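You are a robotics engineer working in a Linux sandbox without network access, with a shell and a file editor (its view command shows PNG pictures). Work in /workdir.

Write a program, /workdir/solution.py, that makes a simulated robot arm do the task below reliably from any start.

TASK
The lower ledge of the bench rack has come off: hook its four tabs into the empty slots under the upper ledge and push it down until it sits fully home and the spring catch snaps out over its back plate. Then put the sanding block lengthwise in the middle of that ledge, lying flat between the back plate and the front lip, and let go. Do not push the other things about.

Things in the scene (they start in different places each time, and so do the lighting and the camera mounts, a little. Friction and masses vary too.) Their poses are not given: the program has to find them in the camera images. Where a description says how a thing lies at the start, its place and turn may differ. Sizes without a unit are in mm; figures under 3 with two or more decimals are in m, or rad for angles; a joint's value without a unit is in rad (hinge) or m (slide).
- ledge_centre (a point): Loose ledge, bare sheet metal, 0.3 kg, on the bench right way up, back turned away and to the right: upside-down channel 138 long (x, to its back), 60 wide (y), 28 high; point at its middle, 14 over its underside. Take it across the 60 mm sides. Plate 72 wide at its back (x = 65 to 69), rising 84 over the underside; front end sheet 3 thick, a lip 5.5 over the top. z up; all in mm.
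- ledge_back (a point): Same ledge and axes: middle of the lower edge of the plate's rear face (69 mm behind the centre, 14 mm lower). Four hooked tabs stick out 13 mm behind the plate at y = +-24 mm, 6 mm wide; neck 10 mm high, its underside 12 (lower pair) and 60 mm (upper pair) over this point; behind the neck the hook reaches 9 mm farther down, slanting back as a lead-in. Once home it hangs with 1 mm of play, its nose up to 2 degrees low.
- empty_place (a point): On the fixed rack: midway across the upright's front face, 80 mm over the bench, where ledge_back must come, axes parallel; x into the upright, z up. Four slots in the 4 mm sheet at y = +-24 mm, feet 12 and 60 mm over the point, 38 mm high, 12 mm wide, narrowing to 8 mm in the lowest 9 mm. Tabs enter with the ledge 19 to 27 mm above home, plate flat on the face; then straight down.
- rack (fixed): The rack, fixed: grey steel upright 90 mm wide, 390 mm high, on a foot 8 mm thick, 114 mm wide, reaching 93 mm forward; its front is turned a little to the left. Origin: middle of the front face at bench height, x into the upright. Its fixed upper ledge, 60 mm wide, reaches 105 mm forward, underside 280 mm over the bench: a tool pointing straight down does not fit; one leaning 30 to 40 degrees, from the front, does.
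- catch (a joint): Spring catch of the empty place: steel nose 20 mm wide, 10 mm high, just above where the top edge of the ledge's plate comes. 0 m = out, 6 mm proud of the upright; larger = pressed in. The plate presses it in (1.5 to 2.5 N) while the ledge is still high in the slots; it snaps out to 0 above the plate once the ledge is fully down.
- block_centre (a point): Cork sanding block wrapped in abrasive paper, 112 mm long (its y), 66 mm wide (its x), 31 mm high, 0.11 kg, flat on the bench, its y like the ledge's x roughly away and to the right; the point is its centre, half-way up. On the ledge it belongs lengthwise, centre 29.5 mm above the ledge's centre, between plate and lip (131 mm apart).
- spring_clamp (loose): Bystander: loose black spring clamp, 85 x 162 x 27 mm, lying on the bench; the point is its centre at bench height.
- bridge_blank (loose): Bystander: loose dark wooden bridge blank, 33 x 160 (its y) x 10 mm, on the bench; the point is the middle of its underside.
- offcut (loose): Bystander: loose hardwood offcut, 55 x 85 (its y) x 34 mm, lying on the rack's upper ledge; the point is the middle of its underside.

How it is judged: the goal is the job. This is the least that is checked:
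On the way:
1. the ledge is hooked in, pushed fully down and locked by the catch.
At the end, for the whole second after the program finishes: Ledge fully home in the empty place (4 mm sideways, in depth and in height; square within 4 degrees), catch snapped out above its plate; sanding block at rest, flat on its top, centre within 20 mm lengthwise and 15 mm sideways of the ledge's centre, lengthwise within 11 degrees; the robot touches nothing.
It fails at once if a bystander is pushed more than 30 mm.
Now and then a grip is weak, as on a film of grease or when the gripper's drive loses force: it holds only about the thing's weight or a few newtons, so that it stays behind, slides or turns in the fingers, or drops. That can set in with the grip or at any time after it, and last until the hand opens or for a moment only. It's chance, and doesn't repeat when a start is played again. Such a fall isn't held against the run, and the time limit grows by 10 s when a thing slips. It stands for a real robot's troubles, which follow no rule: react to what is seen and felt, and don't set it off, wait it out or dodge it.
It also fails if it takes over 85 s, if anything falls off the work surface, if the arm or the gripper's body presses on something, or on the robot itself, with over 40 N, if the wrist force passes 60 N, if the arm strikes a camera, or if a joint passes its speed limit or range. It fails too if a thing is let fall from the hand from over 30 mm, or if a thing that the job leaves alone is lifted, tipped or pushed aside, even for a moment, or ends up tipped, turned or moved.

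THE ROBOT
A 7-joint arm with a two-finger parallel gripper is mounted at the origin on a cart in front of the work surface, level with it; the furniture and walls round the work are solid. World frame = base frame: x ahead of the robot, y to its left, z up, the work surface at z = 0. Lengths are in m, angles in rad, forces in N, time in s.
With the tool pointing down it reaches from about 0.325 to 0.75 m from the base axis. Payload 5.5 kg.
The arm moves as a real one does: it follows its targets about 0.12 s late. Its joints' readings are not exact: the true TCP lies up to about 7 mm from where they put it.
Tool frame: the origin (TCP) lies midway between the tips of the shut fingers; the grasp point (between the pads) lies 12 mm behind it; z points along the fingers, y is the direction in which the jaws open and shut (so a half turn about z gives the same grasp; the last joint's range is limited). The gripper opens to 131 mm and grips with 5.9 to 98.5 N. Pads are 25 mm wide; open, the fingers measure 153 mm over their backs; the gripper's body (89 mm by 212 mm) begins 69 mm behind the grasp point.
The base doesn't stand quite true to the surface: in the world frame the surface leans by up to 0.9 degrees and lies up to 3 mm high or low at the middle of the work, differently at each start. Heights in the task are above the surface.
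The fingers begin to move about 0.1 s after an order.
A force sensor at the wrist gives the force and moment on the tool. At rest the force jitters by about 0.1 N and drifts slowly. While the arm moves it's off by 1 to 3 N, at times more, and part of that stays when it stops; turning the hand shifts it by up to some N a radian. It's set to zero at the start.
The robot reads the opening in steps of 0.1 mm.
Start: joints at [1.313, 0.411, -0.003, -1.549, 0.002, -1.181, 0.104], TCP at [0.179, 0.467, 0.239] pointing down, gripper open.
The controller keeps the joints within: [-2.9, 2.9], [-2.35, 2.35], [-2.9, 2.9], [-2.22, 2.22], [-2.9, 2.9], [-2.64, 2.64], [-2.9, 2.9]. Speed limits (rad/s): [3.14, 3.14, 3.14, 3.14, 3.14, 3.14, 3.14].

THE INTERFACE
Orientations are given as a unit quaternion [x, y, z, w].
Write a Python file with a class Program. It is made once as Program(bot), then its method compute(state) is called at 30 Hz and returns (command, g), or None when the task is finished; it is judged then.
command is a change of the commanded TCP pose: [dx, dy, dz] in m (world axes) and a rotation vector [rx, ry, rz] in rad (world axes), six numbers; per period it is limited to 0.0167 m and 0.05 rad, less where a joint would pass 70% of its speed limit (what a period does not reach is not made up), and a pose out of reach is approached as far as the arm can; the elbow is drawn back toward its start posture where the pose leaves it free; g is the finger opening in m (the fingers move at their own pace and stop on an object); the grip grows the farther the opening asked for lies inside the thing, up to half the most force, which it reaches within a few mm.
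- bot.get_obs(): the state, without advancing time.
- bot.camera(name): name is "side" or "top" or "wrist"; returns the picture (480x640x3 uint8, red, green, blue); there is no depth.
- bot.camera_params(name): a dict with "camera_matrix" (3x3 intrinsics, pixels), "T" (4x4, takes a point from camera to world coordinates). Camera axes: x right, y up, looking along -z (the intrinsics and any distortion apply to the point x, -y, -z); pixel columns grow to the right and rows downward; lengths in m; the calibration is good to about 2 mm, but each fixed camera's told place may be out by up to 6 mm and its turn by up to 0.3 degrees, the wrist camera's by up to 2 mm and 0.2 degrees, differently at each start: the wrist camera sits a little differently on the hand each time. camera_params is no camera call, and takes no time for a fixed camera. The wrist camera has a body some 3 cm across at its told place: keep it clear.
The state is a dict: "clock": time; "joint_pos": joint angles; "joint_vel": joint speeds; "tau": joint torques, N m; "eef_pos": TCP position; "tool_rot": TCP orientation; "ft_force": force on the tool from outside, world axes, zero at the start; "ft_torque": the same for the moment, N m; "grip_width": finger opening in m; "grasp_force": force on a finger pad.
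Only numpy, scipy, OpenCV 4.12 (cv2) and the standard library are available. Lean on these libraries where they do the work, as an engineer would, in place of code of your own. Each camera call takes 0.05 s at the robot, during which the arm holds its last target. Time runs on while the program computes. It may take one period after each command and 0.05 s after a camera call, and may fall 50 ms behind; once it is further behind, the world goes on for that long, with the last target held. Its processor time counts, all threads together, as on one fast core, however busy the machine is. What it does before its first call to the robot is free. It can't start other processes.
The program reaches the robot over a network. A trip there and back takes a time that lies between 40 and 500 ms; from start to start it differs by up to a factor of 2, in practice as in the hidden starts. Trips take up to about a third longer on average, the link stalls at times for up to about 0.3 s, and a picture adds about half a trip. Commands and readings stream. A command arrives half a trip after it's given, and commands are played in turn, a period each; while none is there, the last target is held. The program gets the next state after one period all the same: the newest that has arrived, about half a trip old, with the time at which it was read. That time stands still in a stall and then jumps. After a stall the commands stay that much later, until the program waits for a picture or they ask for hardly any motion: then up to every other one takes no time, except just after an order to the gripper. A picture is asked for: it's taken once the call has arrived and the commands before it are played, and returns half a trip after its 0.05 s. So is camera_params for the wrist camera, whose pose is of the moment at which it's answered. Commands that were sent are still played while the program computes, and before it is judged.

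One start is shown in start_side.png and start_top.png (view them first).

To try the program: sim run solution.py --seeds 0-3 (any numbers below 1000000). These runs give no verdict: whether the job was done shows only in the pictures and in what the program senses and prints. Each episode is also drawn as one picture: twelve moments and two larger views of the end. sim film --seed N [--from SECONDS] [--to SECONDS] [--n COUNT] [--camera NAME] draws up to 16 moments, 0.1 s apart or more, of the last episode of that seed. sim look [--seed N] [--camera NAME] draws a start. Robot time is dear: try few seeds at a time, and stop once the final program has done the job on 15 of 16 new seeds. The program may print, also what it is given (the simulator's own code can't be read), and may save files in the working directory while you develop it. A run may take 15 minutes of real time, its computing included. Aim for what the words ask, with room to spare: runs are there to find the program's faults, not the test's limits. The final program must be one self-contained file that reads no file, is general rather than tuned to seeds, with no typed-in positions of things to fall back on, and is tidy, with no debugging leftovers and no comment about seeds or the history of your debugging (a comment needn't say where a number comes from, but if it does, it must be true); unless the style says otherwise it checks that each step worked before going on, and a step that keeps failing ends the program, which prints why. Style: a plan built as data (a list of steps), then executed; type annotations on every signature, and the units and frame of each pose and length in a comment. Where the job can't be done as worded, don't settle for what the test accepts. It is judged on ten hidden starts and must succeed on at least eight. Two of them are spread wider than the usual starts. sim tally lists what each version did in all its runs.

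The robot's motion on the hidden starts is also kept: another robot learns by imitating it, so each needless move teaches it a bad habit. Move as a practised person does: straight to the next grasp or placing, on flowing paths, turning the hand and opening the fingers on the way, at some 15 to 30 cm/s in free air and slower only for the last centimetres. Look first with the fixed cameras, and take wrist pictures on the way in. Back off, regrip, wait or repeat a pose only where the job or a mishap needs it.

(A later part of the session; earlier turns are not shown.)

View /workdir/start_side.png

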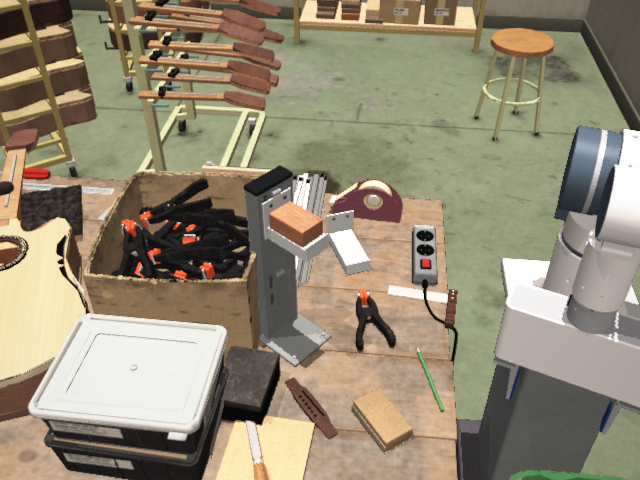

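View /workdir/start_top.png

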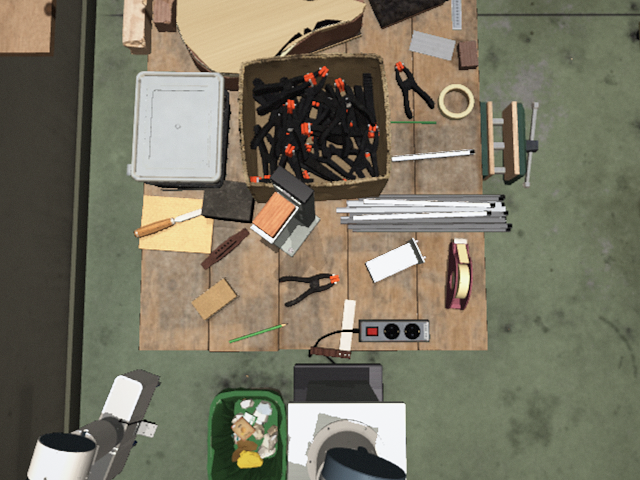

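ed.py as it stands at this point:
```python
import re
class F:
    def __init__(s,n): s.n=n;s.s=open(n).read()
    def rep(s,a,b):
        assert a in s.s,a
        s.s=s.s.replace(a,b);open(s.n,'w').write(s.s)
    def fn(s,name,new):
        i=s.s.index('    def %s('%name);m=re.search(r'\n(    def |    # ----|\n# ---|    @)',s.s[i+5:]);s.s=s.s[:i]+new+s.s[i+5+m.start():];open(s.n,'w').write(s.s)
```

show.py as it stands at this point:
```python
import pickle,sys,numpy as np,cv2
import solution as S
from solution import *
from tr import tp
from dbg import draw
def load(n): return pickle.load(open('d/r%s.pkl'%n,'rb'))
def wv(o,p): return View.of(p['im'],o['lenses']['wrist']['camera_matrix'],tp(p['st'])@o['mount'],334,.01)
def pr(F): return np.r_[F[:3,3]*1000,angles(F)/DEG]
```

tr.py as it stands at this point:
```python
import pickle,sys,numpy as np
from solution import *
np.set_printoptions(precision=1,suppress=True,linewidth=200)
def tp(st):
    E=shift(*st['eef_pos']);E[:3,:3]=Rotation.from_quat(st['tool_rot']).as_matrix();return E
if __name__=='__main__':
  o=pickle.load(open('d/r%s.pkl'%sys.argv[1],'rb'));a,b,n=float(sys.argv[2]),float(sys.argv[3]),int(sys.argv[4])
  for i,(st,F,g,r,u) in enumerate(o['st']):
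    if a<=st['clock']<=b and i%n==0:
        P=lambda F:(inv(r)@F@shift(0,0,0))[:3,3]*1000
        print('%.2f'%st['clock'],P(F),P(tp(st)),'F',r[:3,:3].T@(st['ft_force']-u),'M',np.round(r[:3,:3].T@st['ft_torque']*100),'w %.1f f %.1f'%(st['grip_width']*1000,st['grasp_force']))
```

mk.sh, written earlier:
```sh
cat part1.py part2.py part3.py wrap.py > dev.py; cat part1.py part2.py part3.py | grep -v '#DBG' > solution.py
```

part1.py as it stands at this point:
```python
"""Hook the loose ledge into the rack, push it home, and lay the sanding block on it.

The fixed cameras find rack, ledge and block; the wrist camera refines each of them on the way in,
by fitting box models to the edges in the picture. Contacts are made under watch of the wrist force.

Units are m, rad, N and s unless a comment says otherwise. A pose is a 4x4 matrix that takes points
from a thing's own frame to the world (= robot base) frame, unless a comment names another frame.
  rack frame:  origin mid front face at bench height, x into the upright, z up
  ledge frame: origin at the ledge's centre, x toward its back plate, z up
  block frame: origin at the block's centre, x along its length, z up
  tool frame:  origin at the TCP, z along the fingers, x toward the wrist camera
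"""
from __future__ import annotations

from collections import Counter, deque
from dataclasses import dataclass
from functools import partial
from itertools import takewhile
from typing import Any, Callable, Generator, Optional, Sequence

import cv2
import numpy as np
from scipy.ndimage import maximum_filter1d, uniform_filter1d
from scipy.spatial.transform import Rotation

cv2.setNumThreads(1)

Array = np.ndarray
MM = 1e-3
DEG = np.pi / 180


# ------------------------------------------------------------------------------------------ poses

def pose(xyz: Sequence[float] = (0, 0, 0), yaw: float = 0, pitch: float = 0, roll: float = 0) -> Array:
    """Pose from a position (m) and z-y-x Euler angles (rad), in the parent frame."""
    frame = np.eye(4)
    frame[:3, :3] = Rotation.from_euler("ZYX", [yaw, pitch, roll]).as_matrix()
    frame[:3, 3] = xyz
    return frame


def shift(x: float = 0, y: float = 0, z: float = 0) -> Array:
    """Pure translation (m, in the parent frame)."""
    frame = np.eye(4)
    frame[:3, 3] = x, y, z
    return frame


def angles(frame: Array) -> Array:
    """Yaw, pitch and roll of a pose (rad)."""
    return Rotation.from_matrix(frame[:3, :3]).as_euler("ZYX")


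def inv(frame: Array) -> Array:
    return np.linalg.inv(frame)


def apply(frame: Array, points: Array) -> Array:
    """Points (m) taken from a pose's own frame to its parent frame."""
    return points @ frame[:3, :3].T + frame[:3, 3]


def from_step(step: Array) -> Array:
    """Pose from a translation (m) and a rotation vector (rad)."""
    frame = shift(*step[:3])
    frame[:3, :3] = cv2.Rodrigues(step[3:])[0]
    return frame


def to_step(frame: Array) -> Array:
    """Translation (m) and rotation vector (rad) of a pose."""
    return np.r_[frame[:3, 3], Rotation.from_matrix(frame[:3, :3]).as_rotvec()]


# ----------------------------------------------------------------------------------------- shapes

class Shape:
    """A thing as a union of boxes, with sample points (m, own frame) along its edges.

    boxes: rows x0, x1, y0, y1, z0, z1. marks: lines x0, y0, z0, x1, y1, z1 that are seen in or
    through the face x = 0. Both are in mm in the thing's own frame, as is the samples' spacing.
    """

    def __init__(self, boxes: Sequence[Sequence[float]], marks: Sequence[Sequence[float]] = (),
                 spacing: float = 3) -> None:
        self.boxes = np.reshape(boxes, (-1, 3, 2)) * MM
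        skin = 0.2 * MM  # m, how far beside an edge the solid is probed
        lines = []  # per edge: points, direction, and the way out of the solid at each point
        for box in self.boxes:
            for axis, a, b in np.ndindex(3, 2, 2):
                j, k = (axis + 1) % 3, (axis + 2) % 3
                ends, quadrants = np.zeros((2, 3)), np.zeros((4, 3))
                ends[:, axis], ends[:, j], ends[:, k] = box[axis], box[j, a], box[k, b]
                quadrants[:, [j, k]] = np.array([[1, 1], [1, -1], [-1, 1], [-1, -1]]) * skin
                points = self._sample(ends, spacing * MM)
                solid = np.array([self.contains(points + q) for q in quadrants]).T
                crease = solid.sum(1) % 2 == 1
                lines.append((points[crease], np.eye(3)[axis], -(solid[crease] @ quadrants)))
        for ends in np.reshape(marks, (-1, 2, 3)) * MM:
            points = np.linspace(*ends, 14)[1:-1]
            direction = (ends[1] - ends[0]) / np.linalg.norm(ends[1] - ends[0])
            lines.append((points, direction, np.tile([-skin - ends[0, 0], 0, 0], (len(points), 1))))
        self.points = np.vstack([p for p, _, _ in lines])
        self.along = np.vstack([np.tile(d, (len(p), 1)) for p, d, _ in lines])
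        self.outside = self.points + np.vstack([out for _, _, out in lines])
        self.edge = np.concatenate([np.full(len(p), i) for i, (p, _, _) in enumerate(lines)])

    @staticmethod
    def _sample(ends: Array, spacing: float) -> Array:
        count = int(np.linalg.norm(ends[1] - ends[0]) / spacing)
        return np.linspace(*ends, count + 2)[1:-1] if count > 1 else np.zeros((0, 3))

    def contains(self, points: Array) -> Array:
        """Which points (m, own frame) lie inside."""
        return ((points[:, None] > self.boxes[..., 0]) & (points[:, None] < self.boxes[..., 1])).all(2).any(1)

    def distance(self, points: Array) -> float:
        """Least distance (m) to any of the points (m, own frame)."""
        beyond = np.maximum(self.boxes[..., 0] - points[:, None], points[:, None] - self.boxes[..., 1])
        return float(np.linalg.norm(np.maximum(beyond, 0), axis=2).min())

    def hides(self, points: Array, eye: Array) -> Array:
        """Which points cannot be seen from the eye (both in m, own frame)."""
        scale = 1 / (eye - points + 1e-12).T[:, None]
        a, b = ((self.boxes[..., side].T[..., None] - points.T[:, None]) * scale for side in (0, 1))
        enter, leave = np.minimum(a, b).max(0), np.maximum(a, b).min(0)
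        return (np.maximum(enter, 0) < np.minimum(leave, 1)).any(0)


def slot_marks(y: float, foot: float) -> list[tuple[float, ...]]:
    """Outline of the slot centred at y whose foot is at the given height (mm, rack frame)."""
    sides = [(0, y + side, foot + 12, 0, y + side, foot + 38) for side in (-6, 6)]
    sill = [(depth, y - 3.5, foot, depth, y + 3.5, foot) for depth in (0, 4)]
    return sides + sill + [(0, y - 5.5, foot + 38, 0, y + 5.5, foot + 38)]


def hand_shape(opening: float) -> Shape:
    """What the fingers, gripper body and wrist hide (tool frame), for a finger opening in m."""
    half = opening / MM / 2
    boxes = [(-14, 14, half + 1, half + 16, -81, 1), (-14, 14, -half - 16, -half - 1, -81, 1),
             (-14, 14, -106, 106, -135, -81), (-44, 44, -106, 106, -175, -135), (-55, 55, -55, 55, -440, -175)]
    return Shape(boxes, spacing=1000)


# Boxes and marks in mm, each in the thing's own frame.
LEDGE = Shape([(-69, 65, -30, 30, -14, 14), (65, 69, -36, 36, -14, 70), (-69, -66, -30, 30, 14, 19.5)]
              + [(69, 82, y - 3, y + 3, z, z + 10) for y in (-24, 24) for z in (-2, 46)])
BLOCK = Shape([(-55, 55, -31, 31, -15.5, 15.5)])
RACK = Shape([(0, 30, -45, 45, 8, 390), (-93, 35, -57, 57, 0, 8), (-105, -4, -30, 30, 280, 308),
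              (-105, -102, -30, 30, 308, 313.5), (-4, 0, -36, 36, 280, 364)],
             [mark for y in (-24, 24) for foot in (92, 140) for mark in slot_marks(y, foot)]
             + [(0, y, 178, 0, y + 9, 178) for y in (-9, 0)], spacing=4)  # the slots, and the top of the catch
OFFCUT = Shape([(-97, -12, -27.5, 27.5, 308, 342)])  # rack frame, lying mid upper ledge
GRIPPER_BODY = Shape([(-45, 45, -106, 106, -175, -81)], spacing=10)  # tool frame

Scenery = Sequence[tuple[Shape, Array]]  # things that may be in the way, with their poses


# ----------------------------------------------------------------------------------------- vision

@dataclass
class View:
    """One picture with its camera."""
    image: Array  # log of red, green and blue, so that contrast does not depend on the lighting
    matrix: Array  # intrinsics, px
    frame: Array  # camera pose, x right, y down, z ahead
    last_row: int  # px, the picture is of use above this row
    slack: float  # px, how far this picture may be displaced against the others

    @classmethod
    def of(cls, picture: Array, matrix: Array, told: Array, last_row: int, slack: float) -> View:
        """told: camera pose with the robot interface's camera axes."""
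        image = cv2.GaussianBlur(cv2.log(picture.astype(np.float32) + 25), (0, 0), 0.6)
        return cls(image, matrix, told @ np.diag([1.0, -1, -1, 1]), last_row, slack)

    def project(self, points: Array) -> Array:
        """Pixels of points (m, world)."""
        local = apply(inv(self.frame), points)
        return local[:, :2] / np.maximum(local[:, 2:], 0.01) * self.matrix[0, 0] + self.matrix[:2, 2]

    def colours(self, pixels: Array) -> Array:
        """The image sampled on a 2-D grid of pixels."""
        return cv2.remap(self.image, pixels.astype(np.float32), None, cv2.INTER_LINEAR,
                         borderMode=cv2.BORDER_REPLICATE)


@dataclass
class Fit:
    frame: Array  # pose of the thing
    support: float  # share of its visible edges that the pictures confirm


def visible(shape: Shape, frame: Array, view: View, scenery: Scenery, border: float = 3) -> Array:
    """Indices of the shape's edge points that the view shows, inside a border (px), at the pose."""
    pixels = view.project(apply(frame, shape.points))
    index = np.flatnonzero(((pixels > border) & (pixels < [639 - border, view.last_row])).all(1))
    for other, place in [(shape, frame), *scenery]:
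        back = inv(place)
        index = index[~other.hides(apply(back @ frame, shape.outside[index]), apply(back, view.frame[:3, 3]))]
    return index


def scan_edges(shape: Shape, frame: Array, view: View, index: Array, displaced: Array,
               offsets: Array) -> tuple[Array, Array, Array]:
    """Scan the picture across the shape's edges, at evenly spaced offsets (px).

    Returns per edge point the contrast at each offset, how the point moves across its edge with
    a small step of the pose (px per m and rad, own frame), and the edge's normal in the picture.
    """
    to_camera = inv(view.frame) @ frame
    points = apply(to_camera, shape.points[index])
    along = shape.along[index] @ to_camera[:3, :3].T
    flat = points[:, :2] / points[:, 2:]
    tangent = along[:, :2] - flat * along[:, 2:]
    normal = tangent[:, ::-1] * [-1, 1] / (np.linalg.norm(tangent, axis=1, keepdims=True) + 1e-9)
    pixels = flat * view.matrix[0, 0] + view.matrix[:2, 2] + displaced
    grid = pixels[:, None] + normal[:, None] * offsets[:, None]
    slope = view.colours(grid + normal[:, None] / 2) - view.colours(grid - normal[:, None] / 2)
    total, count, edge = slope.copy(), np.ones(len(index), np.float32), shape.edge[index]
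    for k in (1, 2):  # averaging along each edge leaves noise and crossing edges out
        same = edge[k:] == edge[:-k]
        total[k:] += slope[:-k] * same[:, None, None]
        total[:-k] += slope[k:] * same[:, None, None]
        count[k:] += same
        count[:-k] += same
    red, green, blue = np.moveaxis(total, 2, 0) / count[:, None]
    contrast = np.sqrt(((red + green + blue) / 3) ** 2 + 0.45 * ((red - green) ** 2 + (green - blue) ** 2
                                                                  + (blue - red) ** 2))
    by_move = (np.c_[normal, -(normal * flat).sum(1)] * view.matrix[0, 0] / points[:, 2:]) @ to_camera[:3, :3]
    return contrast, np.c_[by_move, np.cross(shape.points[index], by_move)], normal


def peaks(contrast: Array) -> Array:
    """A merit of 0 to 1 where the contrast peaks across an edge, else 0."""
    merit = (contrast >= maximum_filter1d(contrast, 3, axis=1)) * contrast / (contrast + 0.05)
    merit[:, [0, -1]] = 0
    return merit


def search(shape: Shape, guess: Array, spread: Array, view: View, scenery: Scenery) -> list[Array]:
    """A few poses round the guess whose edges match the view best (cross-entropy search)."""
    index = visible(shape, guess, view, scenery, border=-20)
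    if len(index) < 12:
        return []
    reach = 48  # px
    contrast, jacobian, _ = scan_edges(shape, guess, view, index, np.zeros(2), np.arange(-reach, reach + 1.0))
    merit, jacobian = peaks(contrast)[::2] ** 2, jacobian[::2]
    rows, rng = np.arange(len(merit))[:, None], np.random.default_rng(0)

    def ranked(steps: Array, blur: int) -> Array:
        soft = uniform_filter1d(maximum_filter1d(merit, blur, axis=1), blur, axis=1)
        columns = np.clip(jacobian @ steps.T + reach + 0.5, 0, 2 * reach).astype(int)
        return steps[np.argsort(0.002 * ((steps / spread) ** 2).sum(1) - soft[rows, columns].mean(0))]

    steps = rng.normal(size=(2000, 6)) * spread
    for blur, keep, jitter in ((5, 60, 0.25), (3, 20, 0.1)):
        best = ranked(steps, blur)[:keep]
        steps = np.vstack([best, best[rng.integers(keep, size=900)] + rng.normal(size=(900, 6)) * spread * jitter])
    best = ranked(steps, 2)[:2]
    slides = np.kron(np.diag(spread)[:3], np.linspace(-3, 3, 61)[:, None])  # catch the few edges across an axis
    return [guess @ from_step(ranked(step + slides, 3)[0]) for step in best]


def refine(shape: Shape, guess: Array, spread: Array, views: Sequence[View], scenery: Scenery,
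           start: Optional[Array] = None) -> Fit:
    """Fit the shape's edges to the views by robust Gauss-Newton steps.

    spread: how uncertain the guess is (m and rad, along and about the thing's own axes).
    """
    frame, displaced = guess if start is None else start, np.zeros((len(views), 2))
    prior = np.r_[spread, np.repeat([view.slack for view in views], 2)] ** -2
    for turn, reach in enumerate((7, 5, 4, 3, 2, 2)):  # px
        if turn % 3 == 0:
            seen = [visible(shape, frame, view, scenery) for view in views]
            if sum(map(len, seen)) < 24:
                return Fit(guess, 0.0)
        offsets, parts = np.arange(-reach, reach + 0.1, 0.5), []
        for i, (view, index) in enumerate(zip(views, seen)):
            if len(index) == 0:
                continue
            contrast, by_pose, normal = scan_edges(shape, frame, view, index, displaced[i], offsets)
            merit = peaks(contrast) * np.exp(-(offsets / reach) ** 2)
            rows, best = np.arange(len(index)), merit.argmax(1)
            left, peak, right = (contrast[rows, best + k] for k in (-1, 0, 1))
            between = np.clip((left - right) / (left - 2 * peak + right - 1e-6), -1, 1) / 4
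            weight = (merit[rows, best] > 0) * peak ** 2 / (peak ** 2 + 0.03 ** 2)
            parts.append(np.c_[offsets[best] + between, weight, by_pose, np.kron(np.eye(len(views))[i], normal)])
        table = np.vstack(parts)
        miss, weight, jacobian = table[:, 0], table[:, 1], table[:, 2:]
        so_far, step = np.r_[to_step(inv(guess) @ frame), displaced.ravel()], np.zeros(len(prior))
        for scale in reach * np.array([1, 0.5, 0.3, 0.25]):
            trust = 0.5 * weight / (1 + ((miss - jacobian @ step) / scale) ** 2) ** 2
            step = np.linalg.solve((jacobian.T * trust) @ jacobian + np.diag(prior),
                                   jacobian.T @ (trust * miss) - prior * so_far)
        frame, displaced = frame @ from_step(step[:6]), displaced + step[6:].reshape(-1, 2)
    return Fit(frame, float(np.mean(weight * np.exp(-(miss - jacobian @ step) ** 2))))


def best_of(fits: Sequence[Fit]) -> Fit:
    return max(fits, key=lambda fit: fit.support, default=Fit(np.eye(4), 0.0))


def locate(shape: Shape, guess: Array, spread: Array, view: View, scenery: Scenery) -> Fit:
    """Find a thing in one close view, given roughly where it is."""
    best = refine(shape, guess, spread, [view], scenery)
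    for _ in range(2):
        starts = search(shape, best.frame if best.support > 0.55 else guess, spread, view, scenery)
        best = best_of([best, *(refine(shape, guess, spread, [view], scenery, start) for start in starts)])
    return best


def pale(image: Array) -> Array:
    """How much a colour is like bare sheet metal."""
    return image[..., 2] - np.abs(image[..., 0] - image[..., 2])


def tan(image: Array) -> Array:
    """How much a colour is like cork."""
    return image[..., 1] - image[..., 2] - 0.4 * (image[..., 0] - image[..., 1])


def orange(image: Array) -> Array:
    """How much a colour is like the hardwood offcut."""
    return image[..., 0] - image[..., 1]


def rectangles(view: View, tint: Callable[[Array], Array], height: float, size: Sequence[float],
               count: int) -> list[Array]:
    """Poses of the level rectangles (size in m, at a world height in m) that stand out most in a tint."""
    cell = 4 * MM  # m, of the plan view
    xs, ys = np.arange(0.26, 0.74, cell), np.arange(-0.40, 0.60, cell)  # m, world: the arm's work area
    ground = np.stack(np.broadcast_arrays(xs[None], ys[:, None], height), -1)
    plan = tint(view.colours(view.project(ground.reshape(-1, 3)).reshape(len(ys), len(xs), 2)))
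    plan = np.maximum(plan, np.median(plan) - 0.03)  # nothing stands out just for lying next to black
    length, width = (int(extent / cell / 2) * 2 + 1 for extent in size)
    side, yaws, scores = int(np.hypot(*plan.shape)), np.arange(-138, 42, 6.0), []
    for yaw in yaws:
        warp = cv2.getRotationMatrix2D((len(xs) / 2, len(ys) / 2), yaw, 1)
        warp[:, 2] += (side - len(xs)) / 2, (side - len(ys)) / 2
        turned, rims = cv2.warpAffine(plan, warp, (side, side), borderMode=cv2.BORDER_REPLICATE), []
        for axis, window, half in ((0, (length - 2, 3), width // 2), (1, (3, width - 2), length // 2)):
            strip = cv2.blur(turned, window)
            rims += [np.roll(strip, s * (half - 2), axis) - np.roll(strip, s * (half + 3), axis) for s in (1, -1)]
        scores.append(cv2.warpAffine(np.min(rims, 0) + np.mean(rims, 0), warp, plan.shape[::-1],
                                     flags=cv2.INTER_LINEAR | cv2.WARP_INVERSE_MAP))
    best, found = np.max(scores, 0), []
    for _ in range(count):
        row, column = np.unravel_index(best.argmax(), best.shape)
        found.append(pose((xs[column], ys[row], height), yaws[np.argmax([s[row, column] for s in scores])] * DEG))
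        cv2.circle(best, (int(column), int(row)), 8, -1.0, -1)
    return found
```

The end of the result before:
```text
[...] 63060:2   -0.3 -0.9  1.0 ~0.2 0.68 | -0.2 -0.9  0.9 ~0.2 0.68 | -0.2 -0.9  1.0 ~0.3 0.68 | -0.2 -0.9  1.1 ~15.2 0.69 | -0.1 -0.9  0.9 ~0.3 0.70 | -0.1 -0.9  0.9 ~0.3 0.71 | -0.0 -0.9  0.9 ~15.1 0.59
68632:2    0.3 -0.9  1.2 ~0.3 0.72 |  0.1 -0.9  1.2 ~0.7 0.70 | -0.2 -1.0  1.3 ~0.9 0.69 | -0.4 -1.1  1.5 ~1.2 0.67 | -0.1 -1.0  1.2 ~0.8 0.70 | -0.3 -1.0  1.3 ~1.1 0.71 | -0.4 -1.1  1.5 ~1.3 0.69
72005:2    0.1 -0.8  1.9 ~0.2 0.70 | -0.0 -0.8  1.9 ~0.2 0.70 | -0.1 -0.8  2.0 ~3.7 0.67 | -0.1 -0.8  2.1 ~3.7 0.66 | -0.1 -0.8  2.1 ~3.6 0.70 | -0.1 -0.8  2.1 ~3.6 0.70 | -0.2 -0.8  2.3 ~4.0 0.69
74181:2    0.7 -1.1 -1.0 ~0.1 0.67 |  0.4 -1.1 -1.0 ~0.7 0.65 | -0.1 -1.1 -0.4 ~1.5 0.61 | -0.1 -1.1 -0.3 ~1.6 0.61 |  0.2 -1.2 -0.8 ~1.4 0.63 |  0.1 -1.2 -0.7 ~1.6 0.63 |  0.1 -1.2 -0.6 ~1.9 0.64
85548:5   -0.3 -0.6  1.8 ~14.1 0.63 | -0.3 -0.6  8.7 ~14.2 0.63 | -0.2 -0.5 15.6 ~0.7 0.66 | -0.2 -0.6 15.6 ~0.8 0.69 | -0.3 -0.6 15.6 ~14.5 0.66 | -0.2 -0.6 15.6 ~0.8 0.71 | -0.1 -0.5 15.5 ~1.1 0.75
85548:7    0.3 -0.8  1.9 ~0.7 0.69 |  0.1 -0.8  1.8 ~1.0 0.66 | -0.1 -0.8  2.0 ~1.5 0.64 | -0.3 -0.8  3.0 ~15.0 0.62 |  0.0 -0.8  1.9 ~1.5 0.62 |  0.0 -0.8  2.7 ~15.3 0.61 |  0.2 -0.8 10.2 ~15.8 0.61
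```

```bash
cd /workdir && python - <<'E'
from ed import F
f=F('part1.py')
i=f.s.index('def locate');j=f.s.index('def pale')
f.rep(f.s[i:j],'''def locate(shape: Shape, guess: Array, spread: Array, view: View, scenery: Scenery) -> Fit:
    """Find a thing in one close view, given a guess at its pose and that guess's spread."""
    def merit(fit: Fit) -> float:
        return fit.support - 0.006 * np.sum((to_step(inv(guess) @ fit.frame) / spread) ** 2)

    best = refine(shape, guess, spread, [view], scenery)
    for attempt in range(4):
        if attempt >= 2 and best.support > 0.6:
            break
        starts = search(shape, best.frame if attempt % 2 else guess, spread, view, scenery, seed=attempt)
        best = max([best, *(refine(shape, guess, spread, [view], scenery, start) for start in starts)], key=merit)
    return best


''')
f.rep("view: View, scenery: Scenery) -> list[Array]:\n    \"\"\"A few","view: View, scenery: Scenery, seed: int = 0) -> list[Array]:\n    \"\"\"A few")
f.rep("default_rng(0)","default_rng(seed)")
g=F('ev4.py');i=g.s.index("V={");j=g.s.index("\ndef go")
g.rep(g.s[i:j],"V={'old':(RACK,.7),'s4c':(Shape(B,slots+top+sides,4),.7),'s6c':(Shape(B,slots+top+sides,6),.7),'s8c':(Shape(B,slots+top+sides,8),.7),'s12c':(Shape(B,slots+top+sides,12),.7)}")
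g.rep("range(4)","range(6)")
E
sh mk.sh; OMP_NUM_THREADS=1 python ev4.py
python - <<'E'
from show import *
cases=pickle.load(open('cases.pkl','rb'));ims=[]
for c in cases:
    if c['name'] in('68632:1','4617:1','85548:4','2043:8','10476:1','85548:5'):
        sc=c['H']+[(LEDGE,c['L'])];v=c['v'];r=locate(RACK,c['rack'],spread(6,6,4,.5,.5,1),v,sc)
        im=cv2.resize(c['im'][:340,170:470,::-1],None,fx=2,fy=2,interpolation=cv2.INTER_CUBIC);im=(255*(im/255.)**.6).astype(np.uint8)
        for q in v.project(apply(r.frame,RACK.points[visible(RACK,r.frame,v,sc)])): cv2.circle(im,(int((q[0]-170+.5)*2),int((q[1]+.5)*2)),1,(0,255,0),-1)
        cv2.putText(im,c['name'],(10,660),0,1,(0,0,255),2);ims.append(im)
cv2.imwrite('v.png',np.vstack([np.hstack(ims[:3]),np.hstack(ims[3:])]))
E
```

View /workdir/v.png

```text
['old', 's4c', 's6c', 's8c', 's12c']
10476:1   -1.4  0.8 23.1 ~3.3 0.67 | -1.2  0.6 24.4 ~3.3 0.60 | -1.9  0.8 23.3 ~2.2 0.59 | -2.0  0.7 23.3 ~1.2 0.63 | -1.7  0.6 23.7 ~4.0 0.49
2043:1    -4.1 -0.5 23.4 ~0.4 0.64 | -2.2 -0.8 21.9 ~0.5 0.63 | -1.8 -0.9 21.6 ~0.6 0.64 | -1.5 -0.9 21.4 ~0.6 0.64 | -1.5 -1.0 21.3 ~0.6 0.65
2043:4    -10.4  1.1 22.6 ~3.3 0.57 | -8.6  1.1 21.0 ~4.2 0.55 | -6.8  1.1 19.6 ~4.0 0.57 | -6.6  1.1 19.5 ~1.0 0.58 | -6.6  1.0 19.5 ~1.0 0.62
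2043:8    -4.9 -0.6 22.5 ~13.5 0.48 | -3.9 -0.7 22.4 ~2.0 0.45 | -5.4 -0.7 22.4 ~16.5 0.44 | -5.8 -0.8 22.4 ~1.3 0.42 | -6.3 -0.9 22.6 ~2.7 0.41
22039:1   -3.6  0.6 21.7 ~0.5 0.73 | -3.5  0.6 21.7 ~0.5 0.75 | -3.4  0.6 21.6 ~0.6 0.75 | -3.4  0.5 21.5 ~0.7 0.75 | -3.2  0.5 21.4 ~1.2 0.75
23556:2   -1.4  0.9 21.7 ~1.3 0.67 | -0.7  0.7 21.0 ~1.0 0.71 | -0.6  0.7 21.0 ~2.3 0.70 | -1.0  0.7 21.2 ~2.2 0.63 | -1.8  0.6 22.0 ~2.4 0.69
28937:1   -1.2 -0.5 21.8 ~0.4 0.66 | -1.0 -0.5 21.6 ~0.4 0.68 | -1.0 -0.5 21.6 ~0.4 0.69 | -1.4 -0.5 21.8 ~1.1 0.70 | -1.6 -0.6 22.0 ~1.0 0.72
37720:1    0.0 -0.0 23.0 ~0.7 0.68 |  0.4 -0.1 22.8 ~0.3 0.70 |  0.4 -0.1 22.9 ~10.7 0.36 |  0.5 -0.2 22.9 ~10.8 0.35 |  0.7 -0.3 22.5 ~0.7 0.68
4617:1    -0.7  0.2 22.7 ~6.6 0.44 | -1.0 -0.0 19.9 ~5.9 0.48 | -0.5  0.2 22.6 ~2.9 0.58 | -2.1 -0.1 19.1 ~5.8 0.58 | -3.4 -0.1 18.2 ~6.3 0.58
49010:8   -1.7 -1.2 22.2 ~2.1 0.66 | -0.2 -1.4 21.0 ~2.8 0.67 |  0.2 -1.4 20.7 ~2.2 0.67 |  0.6 -1.5 20.3 ~2.8 0.67 |  0.6 -1.5 20.3 ~2.3 0.68
63060:1   -1.5  0.3 22.8 ~1.8 0.68 | -0.1  0.1 21.7 ~1.1 0.70 |  0.0  0.1 21.6 ~1.2 0.70 |  0.4 -0.0 21.3 ~1.1 0.70 |  0.2 -0.0 21.5 ~1.8 0.70
68632:1   -0.9 -0.6 26.3 ~4.1 0.65 | -0.7 -0.6 24.8 ~4.0 0.64 |  0.4 -1.1 21.5 ~1.0 0.65 |  0.4 -1.1 21.5 ~9.5 0.33 |  0.8 -1.1 21.4 ~9.6 0.29
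72005:1   -0.3  0.4 23.0 ~0.8 0.64 | -0.2  0.3 23.0 ~1.4 0.67 |  0.0  0.1 22.8 ~1.3 0.66 |  0.2  0.0 22.7 ~1.4 0.65 |  0.8 -0.2 22.3 ~1.4 0.64
74181:1   -1.3  0.0 22.9 ~0.8 0.64 | -1.4  0.1 22.9 ~0.8 0.66 | -1.3  0.1 22.9 ~1.0 0.66 | -1.3  0.0 22.9 ~0.8 0.67 | -1.3  0.0 22.9 ~1.8 0.67
85548:4   -1.0  0.3 19.6 ~4.3 0.61 | -0.4  0.4 19.1 ~4.4 0.64 |  0.0 -0.3 19.0 ~2.0 0.60 |  0.5 -0.3 18.4 ~1.9 0.66 |  0.2 -0.3 19.3 ~3.1 0.45
['old', 's4c', 's6c', 's8c', 's12c']
10476:2    0.8 -0.8 -1.3 ~1.9 0.55 |  0.8 -0.9 -1.4 ~1.3 0.58 |  0.8 -0.9 -1.3 ~2.7 0.50 |  0.7 -0.9 -1.2 ~3.0 0.51 |  0.4 -1.0 -0.9 ~3.0 0.54
2043:2    -0.9 -1.0  2.4 ~1.7 0.52 | -0.3 -1.2  1.7 ~1.3 0.54 | -0.3 -1.2  1.7 ~1.3 0.56 | -0.4 -1.2  1.7 ~1.2 0.57 | -0.3 -1.2  1.9 ~13.4 0.45
2043:9    -0.6  0.0  2.2 ~0.5 0.55 | -0.3 -0.1  2.1 ~1.3 0.53 | -0.5 -0.1  2.2 ~1.2 0.55 | -0.5 -0.1  2.3 ~1.2 0.58 | -0.5 -0.2  2.3 ~1.4 0.58
22039:2   -2.2 -1.3  1.5 ~0.8 0.58 | -2.2 -1.2  1.5 ~0.7 0.60 | -1.6 -1.4  0.9 ~1.1 0.54 | -1.2 -1.5  0.5 ~1.7 0.52 | -0.9 -1.5  0.1 ~2.1 0.50
23556:3    0.2 -1.2  1.5 ~0.6 0.69 |  0.3 -1.2  1.4 ~0.3 0.73 |  0.3 -1.2  1.4 ~0.3 0.73 |  0.3 -1.2  1.5 ~0.4 0.71 |  0.2 -1.2  1.5 ~0.6 0.70
28937:2    0.6 -0.9 -1.0 ~0.5 0.64 |  0.6 -0.9 -1.1 ~0.6 0.66 |  0.6 -0.9 -1.0 ~0.7 0.66 |  0.6 -1.0 -1.0 ~0.8 0.67 |  0.5 -1.0 -0.9 ~1.0 0.67
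37720:2    0.3 -0.7  1.4 ~0.8 0.71 |  0.4 -0.7  1.3 ~0.8 0.74 |  0.2 -0.8  1.4 ~0.9 0.74 |  0.1 -0.8  1.5 ~1.0 0.72 | -0.1 -0.9  1.8 ~13.3 0.70
4617:2    -0.2 -0.7  1.5 ~0.6 0.69 | -0.1 -0.7  1.5 ~0.6 0.72 | -0.1 -0.7  1.4 ~0.7 0.71 | -0.1 -0.7  1.5 ~0.7 0.71 | -0.3 -0.7  1.6 ~4.4 0.69
49010:9    0.4  0.3 -1.1 ~0.3 0.68 |  0.5  0.3 -1.1 ~0.3 0.70 |  0.4  0.3 -1.1 ~0.5 0.69 |  0.4  0.3 -1.0 ~0.7 0.69 |  0.3  0.3 -0.9 ~1.1 0.68
63060:2   -0.2 -0.9  1.0 ~0.6 0.68 | -0.2 -0.9  0.9 ~0.6 0.70 | -0.1 -0.9  0.9 ~0.8 0.70 | -0.1 -0.8  0.9 ~1.0 0.68 | -0.1 -0.9  0.9 ~1.7 0.65
68632:2    0.1 -1.0  1.0 ~0.8 0.69 |  0.1 -1.0  1.0 ~0.8 0.70 |  0.0 -1.0  1.0 ~0.9 0.70 | -0.1 -1.0  1.1 ~0.9 0.70 | -0.3 -1.0  1.2 ~1.1 0.70
72005:2   -0.1 -0.8  1.9 ~0.4 0.70 | -0.1 -0.8  1.9 ~0.4 0.71 | -0.1 -0.8  2.0 ~0.6 0.71 | -0.1 -0.8  2.2 ~3.6 0.69 | -0.1 -0.8  3.5 ~3.6 0.70
74181:2    0.2 -1.1 -1.0 ~0.9 0.65 |  0.2 -1.1 -1.0 ~1.0 0.66 |  0.0 -1.2 -0.8 ~1.3 0.64 | -0.1 -1.2 -0.7 ~1.7 0.62 | -0.3 -1.2 -0.5 ~1.9 0.62
85548:5   -0.2 -0.6 15.6 ~14.3 0.62 | -0.3 -0.6 15.6 ~14.4 0.62 | -0.3 -0.6 15.7 ~14.5 0.63 | -0.2 -0.6 15.7 ~14.6 0.65 | -0.2 -0.6 15.7 ~0.8 0.71
85548:7    0.1 -0.8  2.3 ~16.0 0.61 |  0.1 -0.8  2.2 ~16.1 0.61 |  0.1 -0.8  2.3 ~16.1 0.62 |  0.1 -0.8  2.5 ~16.7 0.62 |  0.0 -0.8 10.3 ~16.8 0.61
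```

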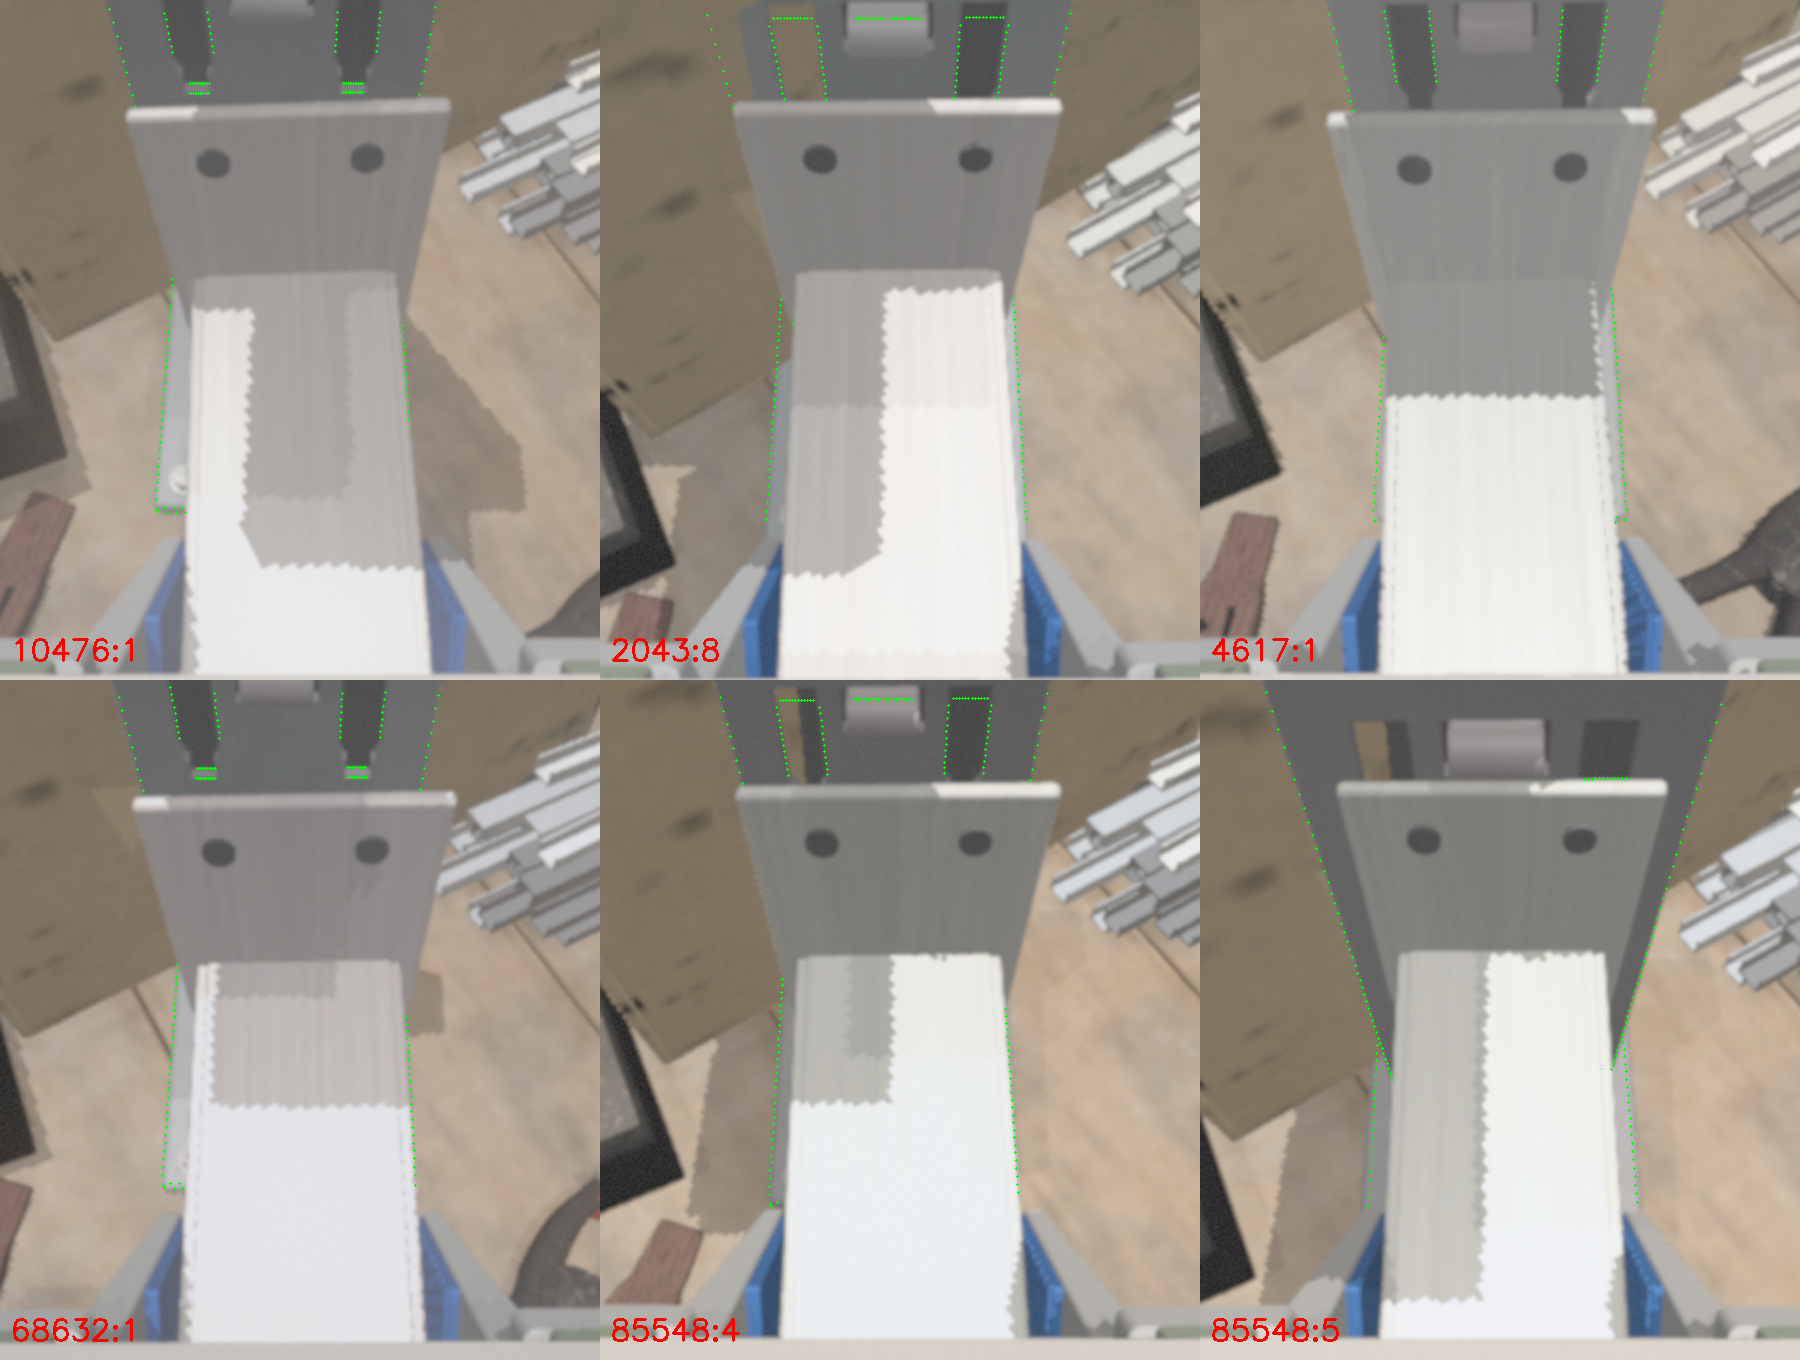

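```bash
cd /workdir && cat > ev5.py <<'E'
from show import *
import glob
np.set_printoptions(precision=1,linewidth=220,suppress=True)
for c in pickle.load(open('cases.pkl','rb')):
    if c['home']: continue
    o=load(c['name'].split(':')[0]);R=o['st'][-1][3];v=c['v']
    row=lambda F,p:v.project(apply(F,np.array([p])*MM))[0,1]
    P=inv(R)@c['L']
    print(c['name'],'off',(P@PLATE_FOOT-HOME@PLATE_FOOT)[:3,3]*1e3,'by prior',(inv(c['rack'])@c['L']@PLATE_FOOT-HOME@PLATE_FOOT)[:3,3]*1e3,'slot top row %.0f'%row(R,(0,0,178)),'plate %.0f'%row(c['L'],(69,0,70)),'per mm z %.2f x %.2f'%(row(R,(0,0,177))-row(R,(0,0,178)),row(R,(-1,0,178))-row(R,(0,0,178))))
E
python ev5.py
```

```text
10476:1 off [-53.9  -5.4  20.9] by prior [-57.9  -1.   21.8] slot top row -16 plate 51 per mm z 1.96 x 1.33
2043:1 off [-41.4  -0.6  28.8] by prior [-41.3  -1.7  24.4] slot top row 19 plate 56 per mm z 1.78 x 1.37
2043:4 off [-36.3  -2.8  19. ] by prior [-41.   -1.4  22.7] slot top row 6 plate 55 per mm z 1.95 x 1.52
2043:8 off [-36.6  -1.   17.5] by prior [-42.5  -1.3  23.3] slot top row -2 plate 49 per mm z 2.00 x 1.49
22039:1 off [-41.9   3.2  29.3] by prior [-45.1   0.   28.6] slot top row 20 plate 57 per mm z 1.78 x 1.37
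23556:2 off [-36.6  -1.5  22.3] by prior [-41.3  -0.6  23.3] slot top row 15 plate 55 per mm z 1.88 x 1.40
28937:1 off [-37.6   1.6  28.2] by prior [-42.6  -0.5  25.3] slot top row 24 plate 57 per mm z 1.78 x 1.39
37720:1 off [-59.2   0.8  17.5] by prior [-60.1  -6.3  16.4] slot top row 5 plate 74 per mm z 1.82 x 1.24
4617:1 off [-53.7  -0.6  28.1] by prior [-57.5  -0.5  25.5] slot top row -0 plate 55 per mm z 1.83 x 1.36
49010:8 off [-41.9   1.3  24.7] by prior [-41.5   1.6  21. ] slot top row 10 plate 53 per mm z 1.81 x 1.38
63060:1 off [-41.4   0.2  24.2] by prior [-41.7   0.7  21.4] slot top row 15 plate 57 per mm z 1.79 x 1.35
68632:1 off [-57.4  -5.3  22.9] by prior [-57.9  -2.   22.7] slot top row -12 plate 56 per mm z 1.90 x 1.33
72005:1 off [-40.2  -2.6  25.4] by prior [-41.6  -2.2  20.4] slot top row 20 plate 59 per mm z 1.78 x 1.40
74181:1 off [-37.7   2.4  28.6] by prior [-41.7   1.1  24.6] slot top row 24 plate 57 per mm z 1.76 x 1.41
85548:4 off [-53.4  -5.   26.9] by prior [-55.9  -2.9  25.3] slot top row -3 plate 51 per mm z 1.84 x 1.31
```

```bash
cd /workdir && python tr.py 2043 37.6 43 3 | cut -c1-150; echo; python tr.py 2043 45.8 50 3| cut -c1-150
```

```text
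37.60 [   0.9 -291.4   11.7] [   0.6 -292.7   13.1] F [0.3 0.1 3.6] M [28. 72.  4.] w 84.0 f 0.0
37.70 [   0.9 -291.4   11.7] [   0.7 -292.7   11.3] F [ 0.5 -0.5  3.4] M [28. 73.  2.] w 84.0 f 0.0
37.79 [   0.9 -291.4   11.7] [   1.2 -292.1   11.2] F [ 0.5 -0.5  3.8] M [30. 71.  4.] w 84.0 f 0.0
37.90 [   0.9 -291.4   11.7] [   1.5 -291.7   11.2] F [ 0.8 -0.4  4. ] M [30. 71.  5.] w 72.9 f 0.0
37.99 [   0.9 -291.4   11.8] [   1.3 -292.2   11.1] F [ 0.5 -0.1  5. ] M [36. 63.  8.] w 63.8 f 49.1
38.10 [   0.9 -291.4   13.4] [   1.3 -292.3   11.1] F [1.  0.3 5.5] M [40. 45. 14.] w 63.8 f 49.1
38.19 [   0.9 -291.4   14.6] [   1.  -292.8   10.9] F [ 0.8 -0.1  4.5] M [34. 59. 10.] w 63.9 f 7.3
38.30 [   0.9 -291.4   14.6] [   0.8 -293.1   10.8] F [ 1.1 -0.1  4.3] M [39. 57. 11.] w 63.9 f 6.6
38.39 [   0.9 -291.4   14.6] [   0.1 -294.1   10.7] F [ 0.7 -0.2  4.6] M [38. 55. 10.] w 63.9 f 6.6
39.59 [   0.7 -293.    13.6] [   0.9 -293.2   13.8] F [ 0.4 -0.3  3.1] M [37. 79.  5.] w 63.9 f 6.6
39.70 [   0.7 -292.3   13.9] [   0.9 -293.2   13.8] F [ 0.5 -0.3  3.1] M [36. 78.  6.] w 63.9 f 6.6
39.80 [   0.6 -291.    14.5] [   1.  -293.2   13.8] F [ 0.6 -0.3  3.1] M [37. 76.  7.] w 63.9 f 6.6
39.90 [   0.5 -290.1   15. ] [   1.1 -293.3   14.1] F [ 0.5 -0.7  3.1] M [31. 79.  4.] w 63.9 f 6.6
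40.00 [   0.5 -289.8   15.1] [   1.2 -292.2   15.1] F [ 0.2 -1.   3.5] M [26. 79.  1.] w 63.9 f 6.6
40.10 [   0.4 -289.8   14.9] [   1.2 -289.7   16.6] F [ 0.6 -0.4  2.9] M [29. 81.  3.] w 63.9 f 6.6
40.19 [   0.  -289.6   14. ] [   1.  -288.5   17. ] F [ 0.7 -0.6  4. ] M [21. 65.  4.] w 63.9 f 6.6
40.29 [  -0.5 -289.4   12.7] [   0.9 -288.4   16.4] F [0.4 0.  4.2] M [29. 66.  9.] w 63.9 f 6.6
40.40 [  -0.9 -289.2   11.9] [   1.3 -288.9   16.4] F [-0.8  0.7 11.4] M [-11.  18.   7.] w 63.9 f 12.0
40.50 [  -1.  -289.2   11.8] [   1.6 -289.1   16.2] F [-1.7  1.5 17.2] M [-35. -32.  12.] w 63.9 f 11.5
40.59 [  -1.  -289.2   11.8] [   1.6 -289.1   16. ] F [-3.7  1.5 24.5] M [-49. -94.  11.] w 63.9 f 11.8
40.69 [  -1.  -289.2   11.8] [   1.6 -289.1   15.8] F [-3.6  1.2 27.2] M [ -69. -135.    8.] w 63.9 f 11.8
40.80 [  -1.  -289.2   11.8] [   1.6 -289.1   15.7] F [-4.7  1.  27.9] M [ -77. -117.   -4.] w 63.9 f 12.0
40.90 [  -1.  -289.2   11.8] [   1.6 -289.1   15.7] F [-4.6  0.6 27.2] M [ -84. -110.  -11.] w 63.9 f 12.1
40.99 [  -1.  -289.2   11.8] [   1.6 -289.1   15.7] F [-4.4  0.5 27.1] M [ -84. -112.  -11.] w 63.9 f 12.0
41.10 [  -1.  -289.2   11.8] [   1.2 -288.9   15.1] F [ 2.1 -1.   6.5] M [17. 46.  3.] w 64.9 f 0.0
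41.19 [  -0.9 -289.2   12.4] [   0.1 -289.3   13.7] F [-0.  -0.4  4. ] M [25. 77.  1.] w 78.8 f 0.0
41.30 [  -0.9 -289.2   17. ] [  -0.  -289.5   13.4] F [ 0.2 -0.6  3.8] M [27. 74.  3.] w 83.5 f 0.0
41.40 [  -0.7 -289.3   28.3] [   0.  -289.5   13.3] F [ 0.4 -0.3  3.9] M [26. 73.  5.] w 83.9 f 0.0
41.50 [  -0.5 -289.4   44.7] [  -0.6 -290.    13.1] F [ 0.5 -0.1  4.1] M [31. 70.  7.] w 84.0 f 0.0
41.60 [  -0.3 -289.5   60.9] [  -3.1 -291.3   13.7] F [-0.2 -0.9  1.3] M [29. 90.  0.] w 84.0 f 0.0
41.69 [  -0.1 -289.6   72.9] [  -2.4 -290.    24.5] F [ 0.4 -0.5  2.4] M [31. 78.  3.] w 84.0 f 0.0
41.80 [  -0.  -289.7   79.3] [  -0.1 -288.6   44.7] F [ 0.5 -0.1  4.5] M [29. 66.  6.] w 84.0 f 0.0
41.89 [   0.  -289.7   81.4] [   0.1 -288.6   59.9] F [ 0.2 -0.1  4.4] M [26. 69.  4.] w 84.0 f 0.0
42.00 [   0.  -289.7   81.8] [  -0.1 -289.2   73.2] F [ 0.1 -0.1  4.9] M [25. 67.  5.] w 84.0 f 0.0
42.10 [   0.  -289.7   81.8] [  -0.4 -289.8   79.3] F [ 0.5 -0.3  4.3] M [27. 68.  3.] w 84.0 f 0.0
42.20 [   0.  -289.7   82.1] [  -0.7 -290.3   81. ] F [ 0.1 -0.3  3.8] M [27. 70.  3.] w 84.0 f 0.0

45.80 [  -0.3 -291.1    9.9] [  -0.4 -291.3    9.9] F [ 0.3 -0.6  3.9] M [27. 69.  2.] w 84.0 f 0.0
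45.89 [  -0.3 -291.1    9.9] [  -0.2 -291.     9.9] F [ 0.2 -0.5  4.2] M [28. 69.  3.] w 78.9 f 0.0
45.99 [  -0.3 -291.1    9.9] [  -0.1 -290.8    9.9] F [-0.2  0.1  4.7] M [25. 60.  7.] w 63.8 f 49.1
46.10 [  -0.3 -291.1   10.7] [  -0.  -290.8    9.9] F [-0.5 -0.5  4.9] M [13. 70. -5.] w 63.8 f 49.1
46.19 [  -0.3 -291.1   14.4] [   0.1 -290.7    9.9] F [-0.5 -0.7  5.3] M [ 6. 65. -6.] w 63.8 f 49.1
46.29 [  -0.2 -291.2   22.6] [   0.2 -290.6    9.9] F [ 0.3 -0.7  5.3] M [ 8. 49.  2.] w 63.8 f 49.1
46.39 [   0.  -291.3   35.5] [  -0.1 -290.7    9.9] F [0.9 0.4 7.4] M [37.  6. 17.] w 63.8 f 49.1
46.50 [  -0.5 -290.6   53. ] [  -2.3 -292.4   10.3] F [0.3 0.1 3. ] M [37. 64.  9.] w 63.8 f 49.1
46.60 [  -5.3 -285.4   71.2] [  -2.1 -293.2   19. ] F [-0.1 -0.6  2.4] M [38. 93.  3.] w 63.8 f 49.1
46.70 [ -17.1 -272.8   85.2] [   0.1 -291.9   35.5] F [ 0.5 -0.8  3. ] M [35. 89.  5.] w 63.8 f 49.1
46.79 [ -34.1 -254.7   94.5] [   0.  -290.2   52.7] F [ 1.4 -0.6  2.7] M [33. 83.  4.] w 63.8 f 49.1
46.90 [ -52.5 -235.1  102.3] [  -5.1 -284.4   72.5] F [ 1.3 -1.4  3.8] M [25. 76. -1.] w 63.8 f 49.1
47.00 [ -70.9 -215.5  110.1] [ -16.3 -272.6   85.6] F [ 1.2 -2.   3.4] M [11. 78. -6.] w 63.8 f 27.7
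47.09 [ -70.9 -215.5  110.1] [ -31.9 -255.4   93.9] F [0.5 0.5 1.6] M [30. 90.  5.] w 63.7 f 49.3
47.19 [ -70.9 -215.5  110.1] [ -50.7 -235.1  101.6] F [ 0.4 -1.2  1.9] M [29. 91.  5.] w 63.7 f 49.2
47.30 [ -70.9 -215.5  110.1] [ -68.7 -213.7  108.5] F [-3.7  2.4  3.8] M [ 54. 118.  18.] w 63.7 f 49.2
48.48 [ -70.6 -216.8  110.7] [ -70.4 -216.5  110.4] F [0.3 0.1 2.5] M [25. 92.  3.] w 63.7 f 49.3
48.57 [ -70.5 -216.8  113.3] [ -70.3 -216.4  110.4] F [ 0.2 -0.   2.6] M [25. 92.  5.] w 63.7 f 49.2
48.67 [ -70.4 -216.9  119.8] [ -70.3 -216.4  110.5] F [0.4 0.2 2.6] M [28. 92.  5.] w 63.7 f 49.2
48.77 [ -70.3 -217.   131. ] [ -70.1 -216.7  111.2] F [ 0.6 -0.   2.4] M [23. 93.  3.] w 63.7 f 49.3
48.87 [ -70.1 -217.1  145.9] [ -69.9 -215.6  112.9] F [1.  0.5 2.6] M [29. 84.  9.] w 63.7 f 49.2
48.97 [ -71.  -216.   161.5] [ -72.8 -216.4  116.5] F [-0.   0.5  1. ] M [ 31. 107.   6.] w 63.7 f 49.2
49.07 [ -76.6 -209.9  171.9] [ -72.8 -218.4  128. ] F [ 1.1 -1.   1.6] M [19. 97. -1.] w 63.7 f 49.3
49.17 [ -89.4 -196.2  173.7] [ -70.9 -216.   144.2] F [-0.7 -1.5  1.4] M [12. 99. -6.] w 63.7 f 49.3
49.27 [-107.  -177.4  169.8] [ -71.3 -213.1  160.4] F [ 0.3 -1.4  3.4] M [11. 90. -0.] w 63.7 f 49.2
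49.37 [-125.8 -157.3  164.5] [ -76.7 -209.4  171.8] F [ 2.1 -1.5  3.9] M [-2. 77. -3.] w 63.7 f 49.2
49.47 [-143.9 -137.2  159.3] [ -89.  -196.8  174.8] F [ 0.9 -2.   4.3] M [-12.  86. -10.] w 63.7 f 49.2
49.57 [-157.2 -117.1  155. ] [-105.7 -175.6  173. ] F [1.3 0.7 4.7] M [22. 75. 15.] w 63.7 f 49.2
49.67 [-160.6  -97.   152.6] [-126.6 -156.6  166.8] F [ 0.3 -1.5  1.8] M [ 2. 95.  2.] w 63.7 f 49.2
49.77 [-155.1  -76.9  151.8] [-143.3 -136.2  162.9] F [-0.4 -0.9  2.1] M [  3. 102.   4.] w 63.7 f 49.2
49.87 [-146.4  -56.8  151.6] [-155.1 -117.3  159.6] F [-0.3  0.1  3.1] M [ -2. 105.   2.] w 63.7 f 49.2
49.98 [-137.5  -37.   151.5] [-161.8  -93.6  154.6] F [-1.5  0.8  2.7] M [  5. 116.   8.] w 63.7 f 49.2
```

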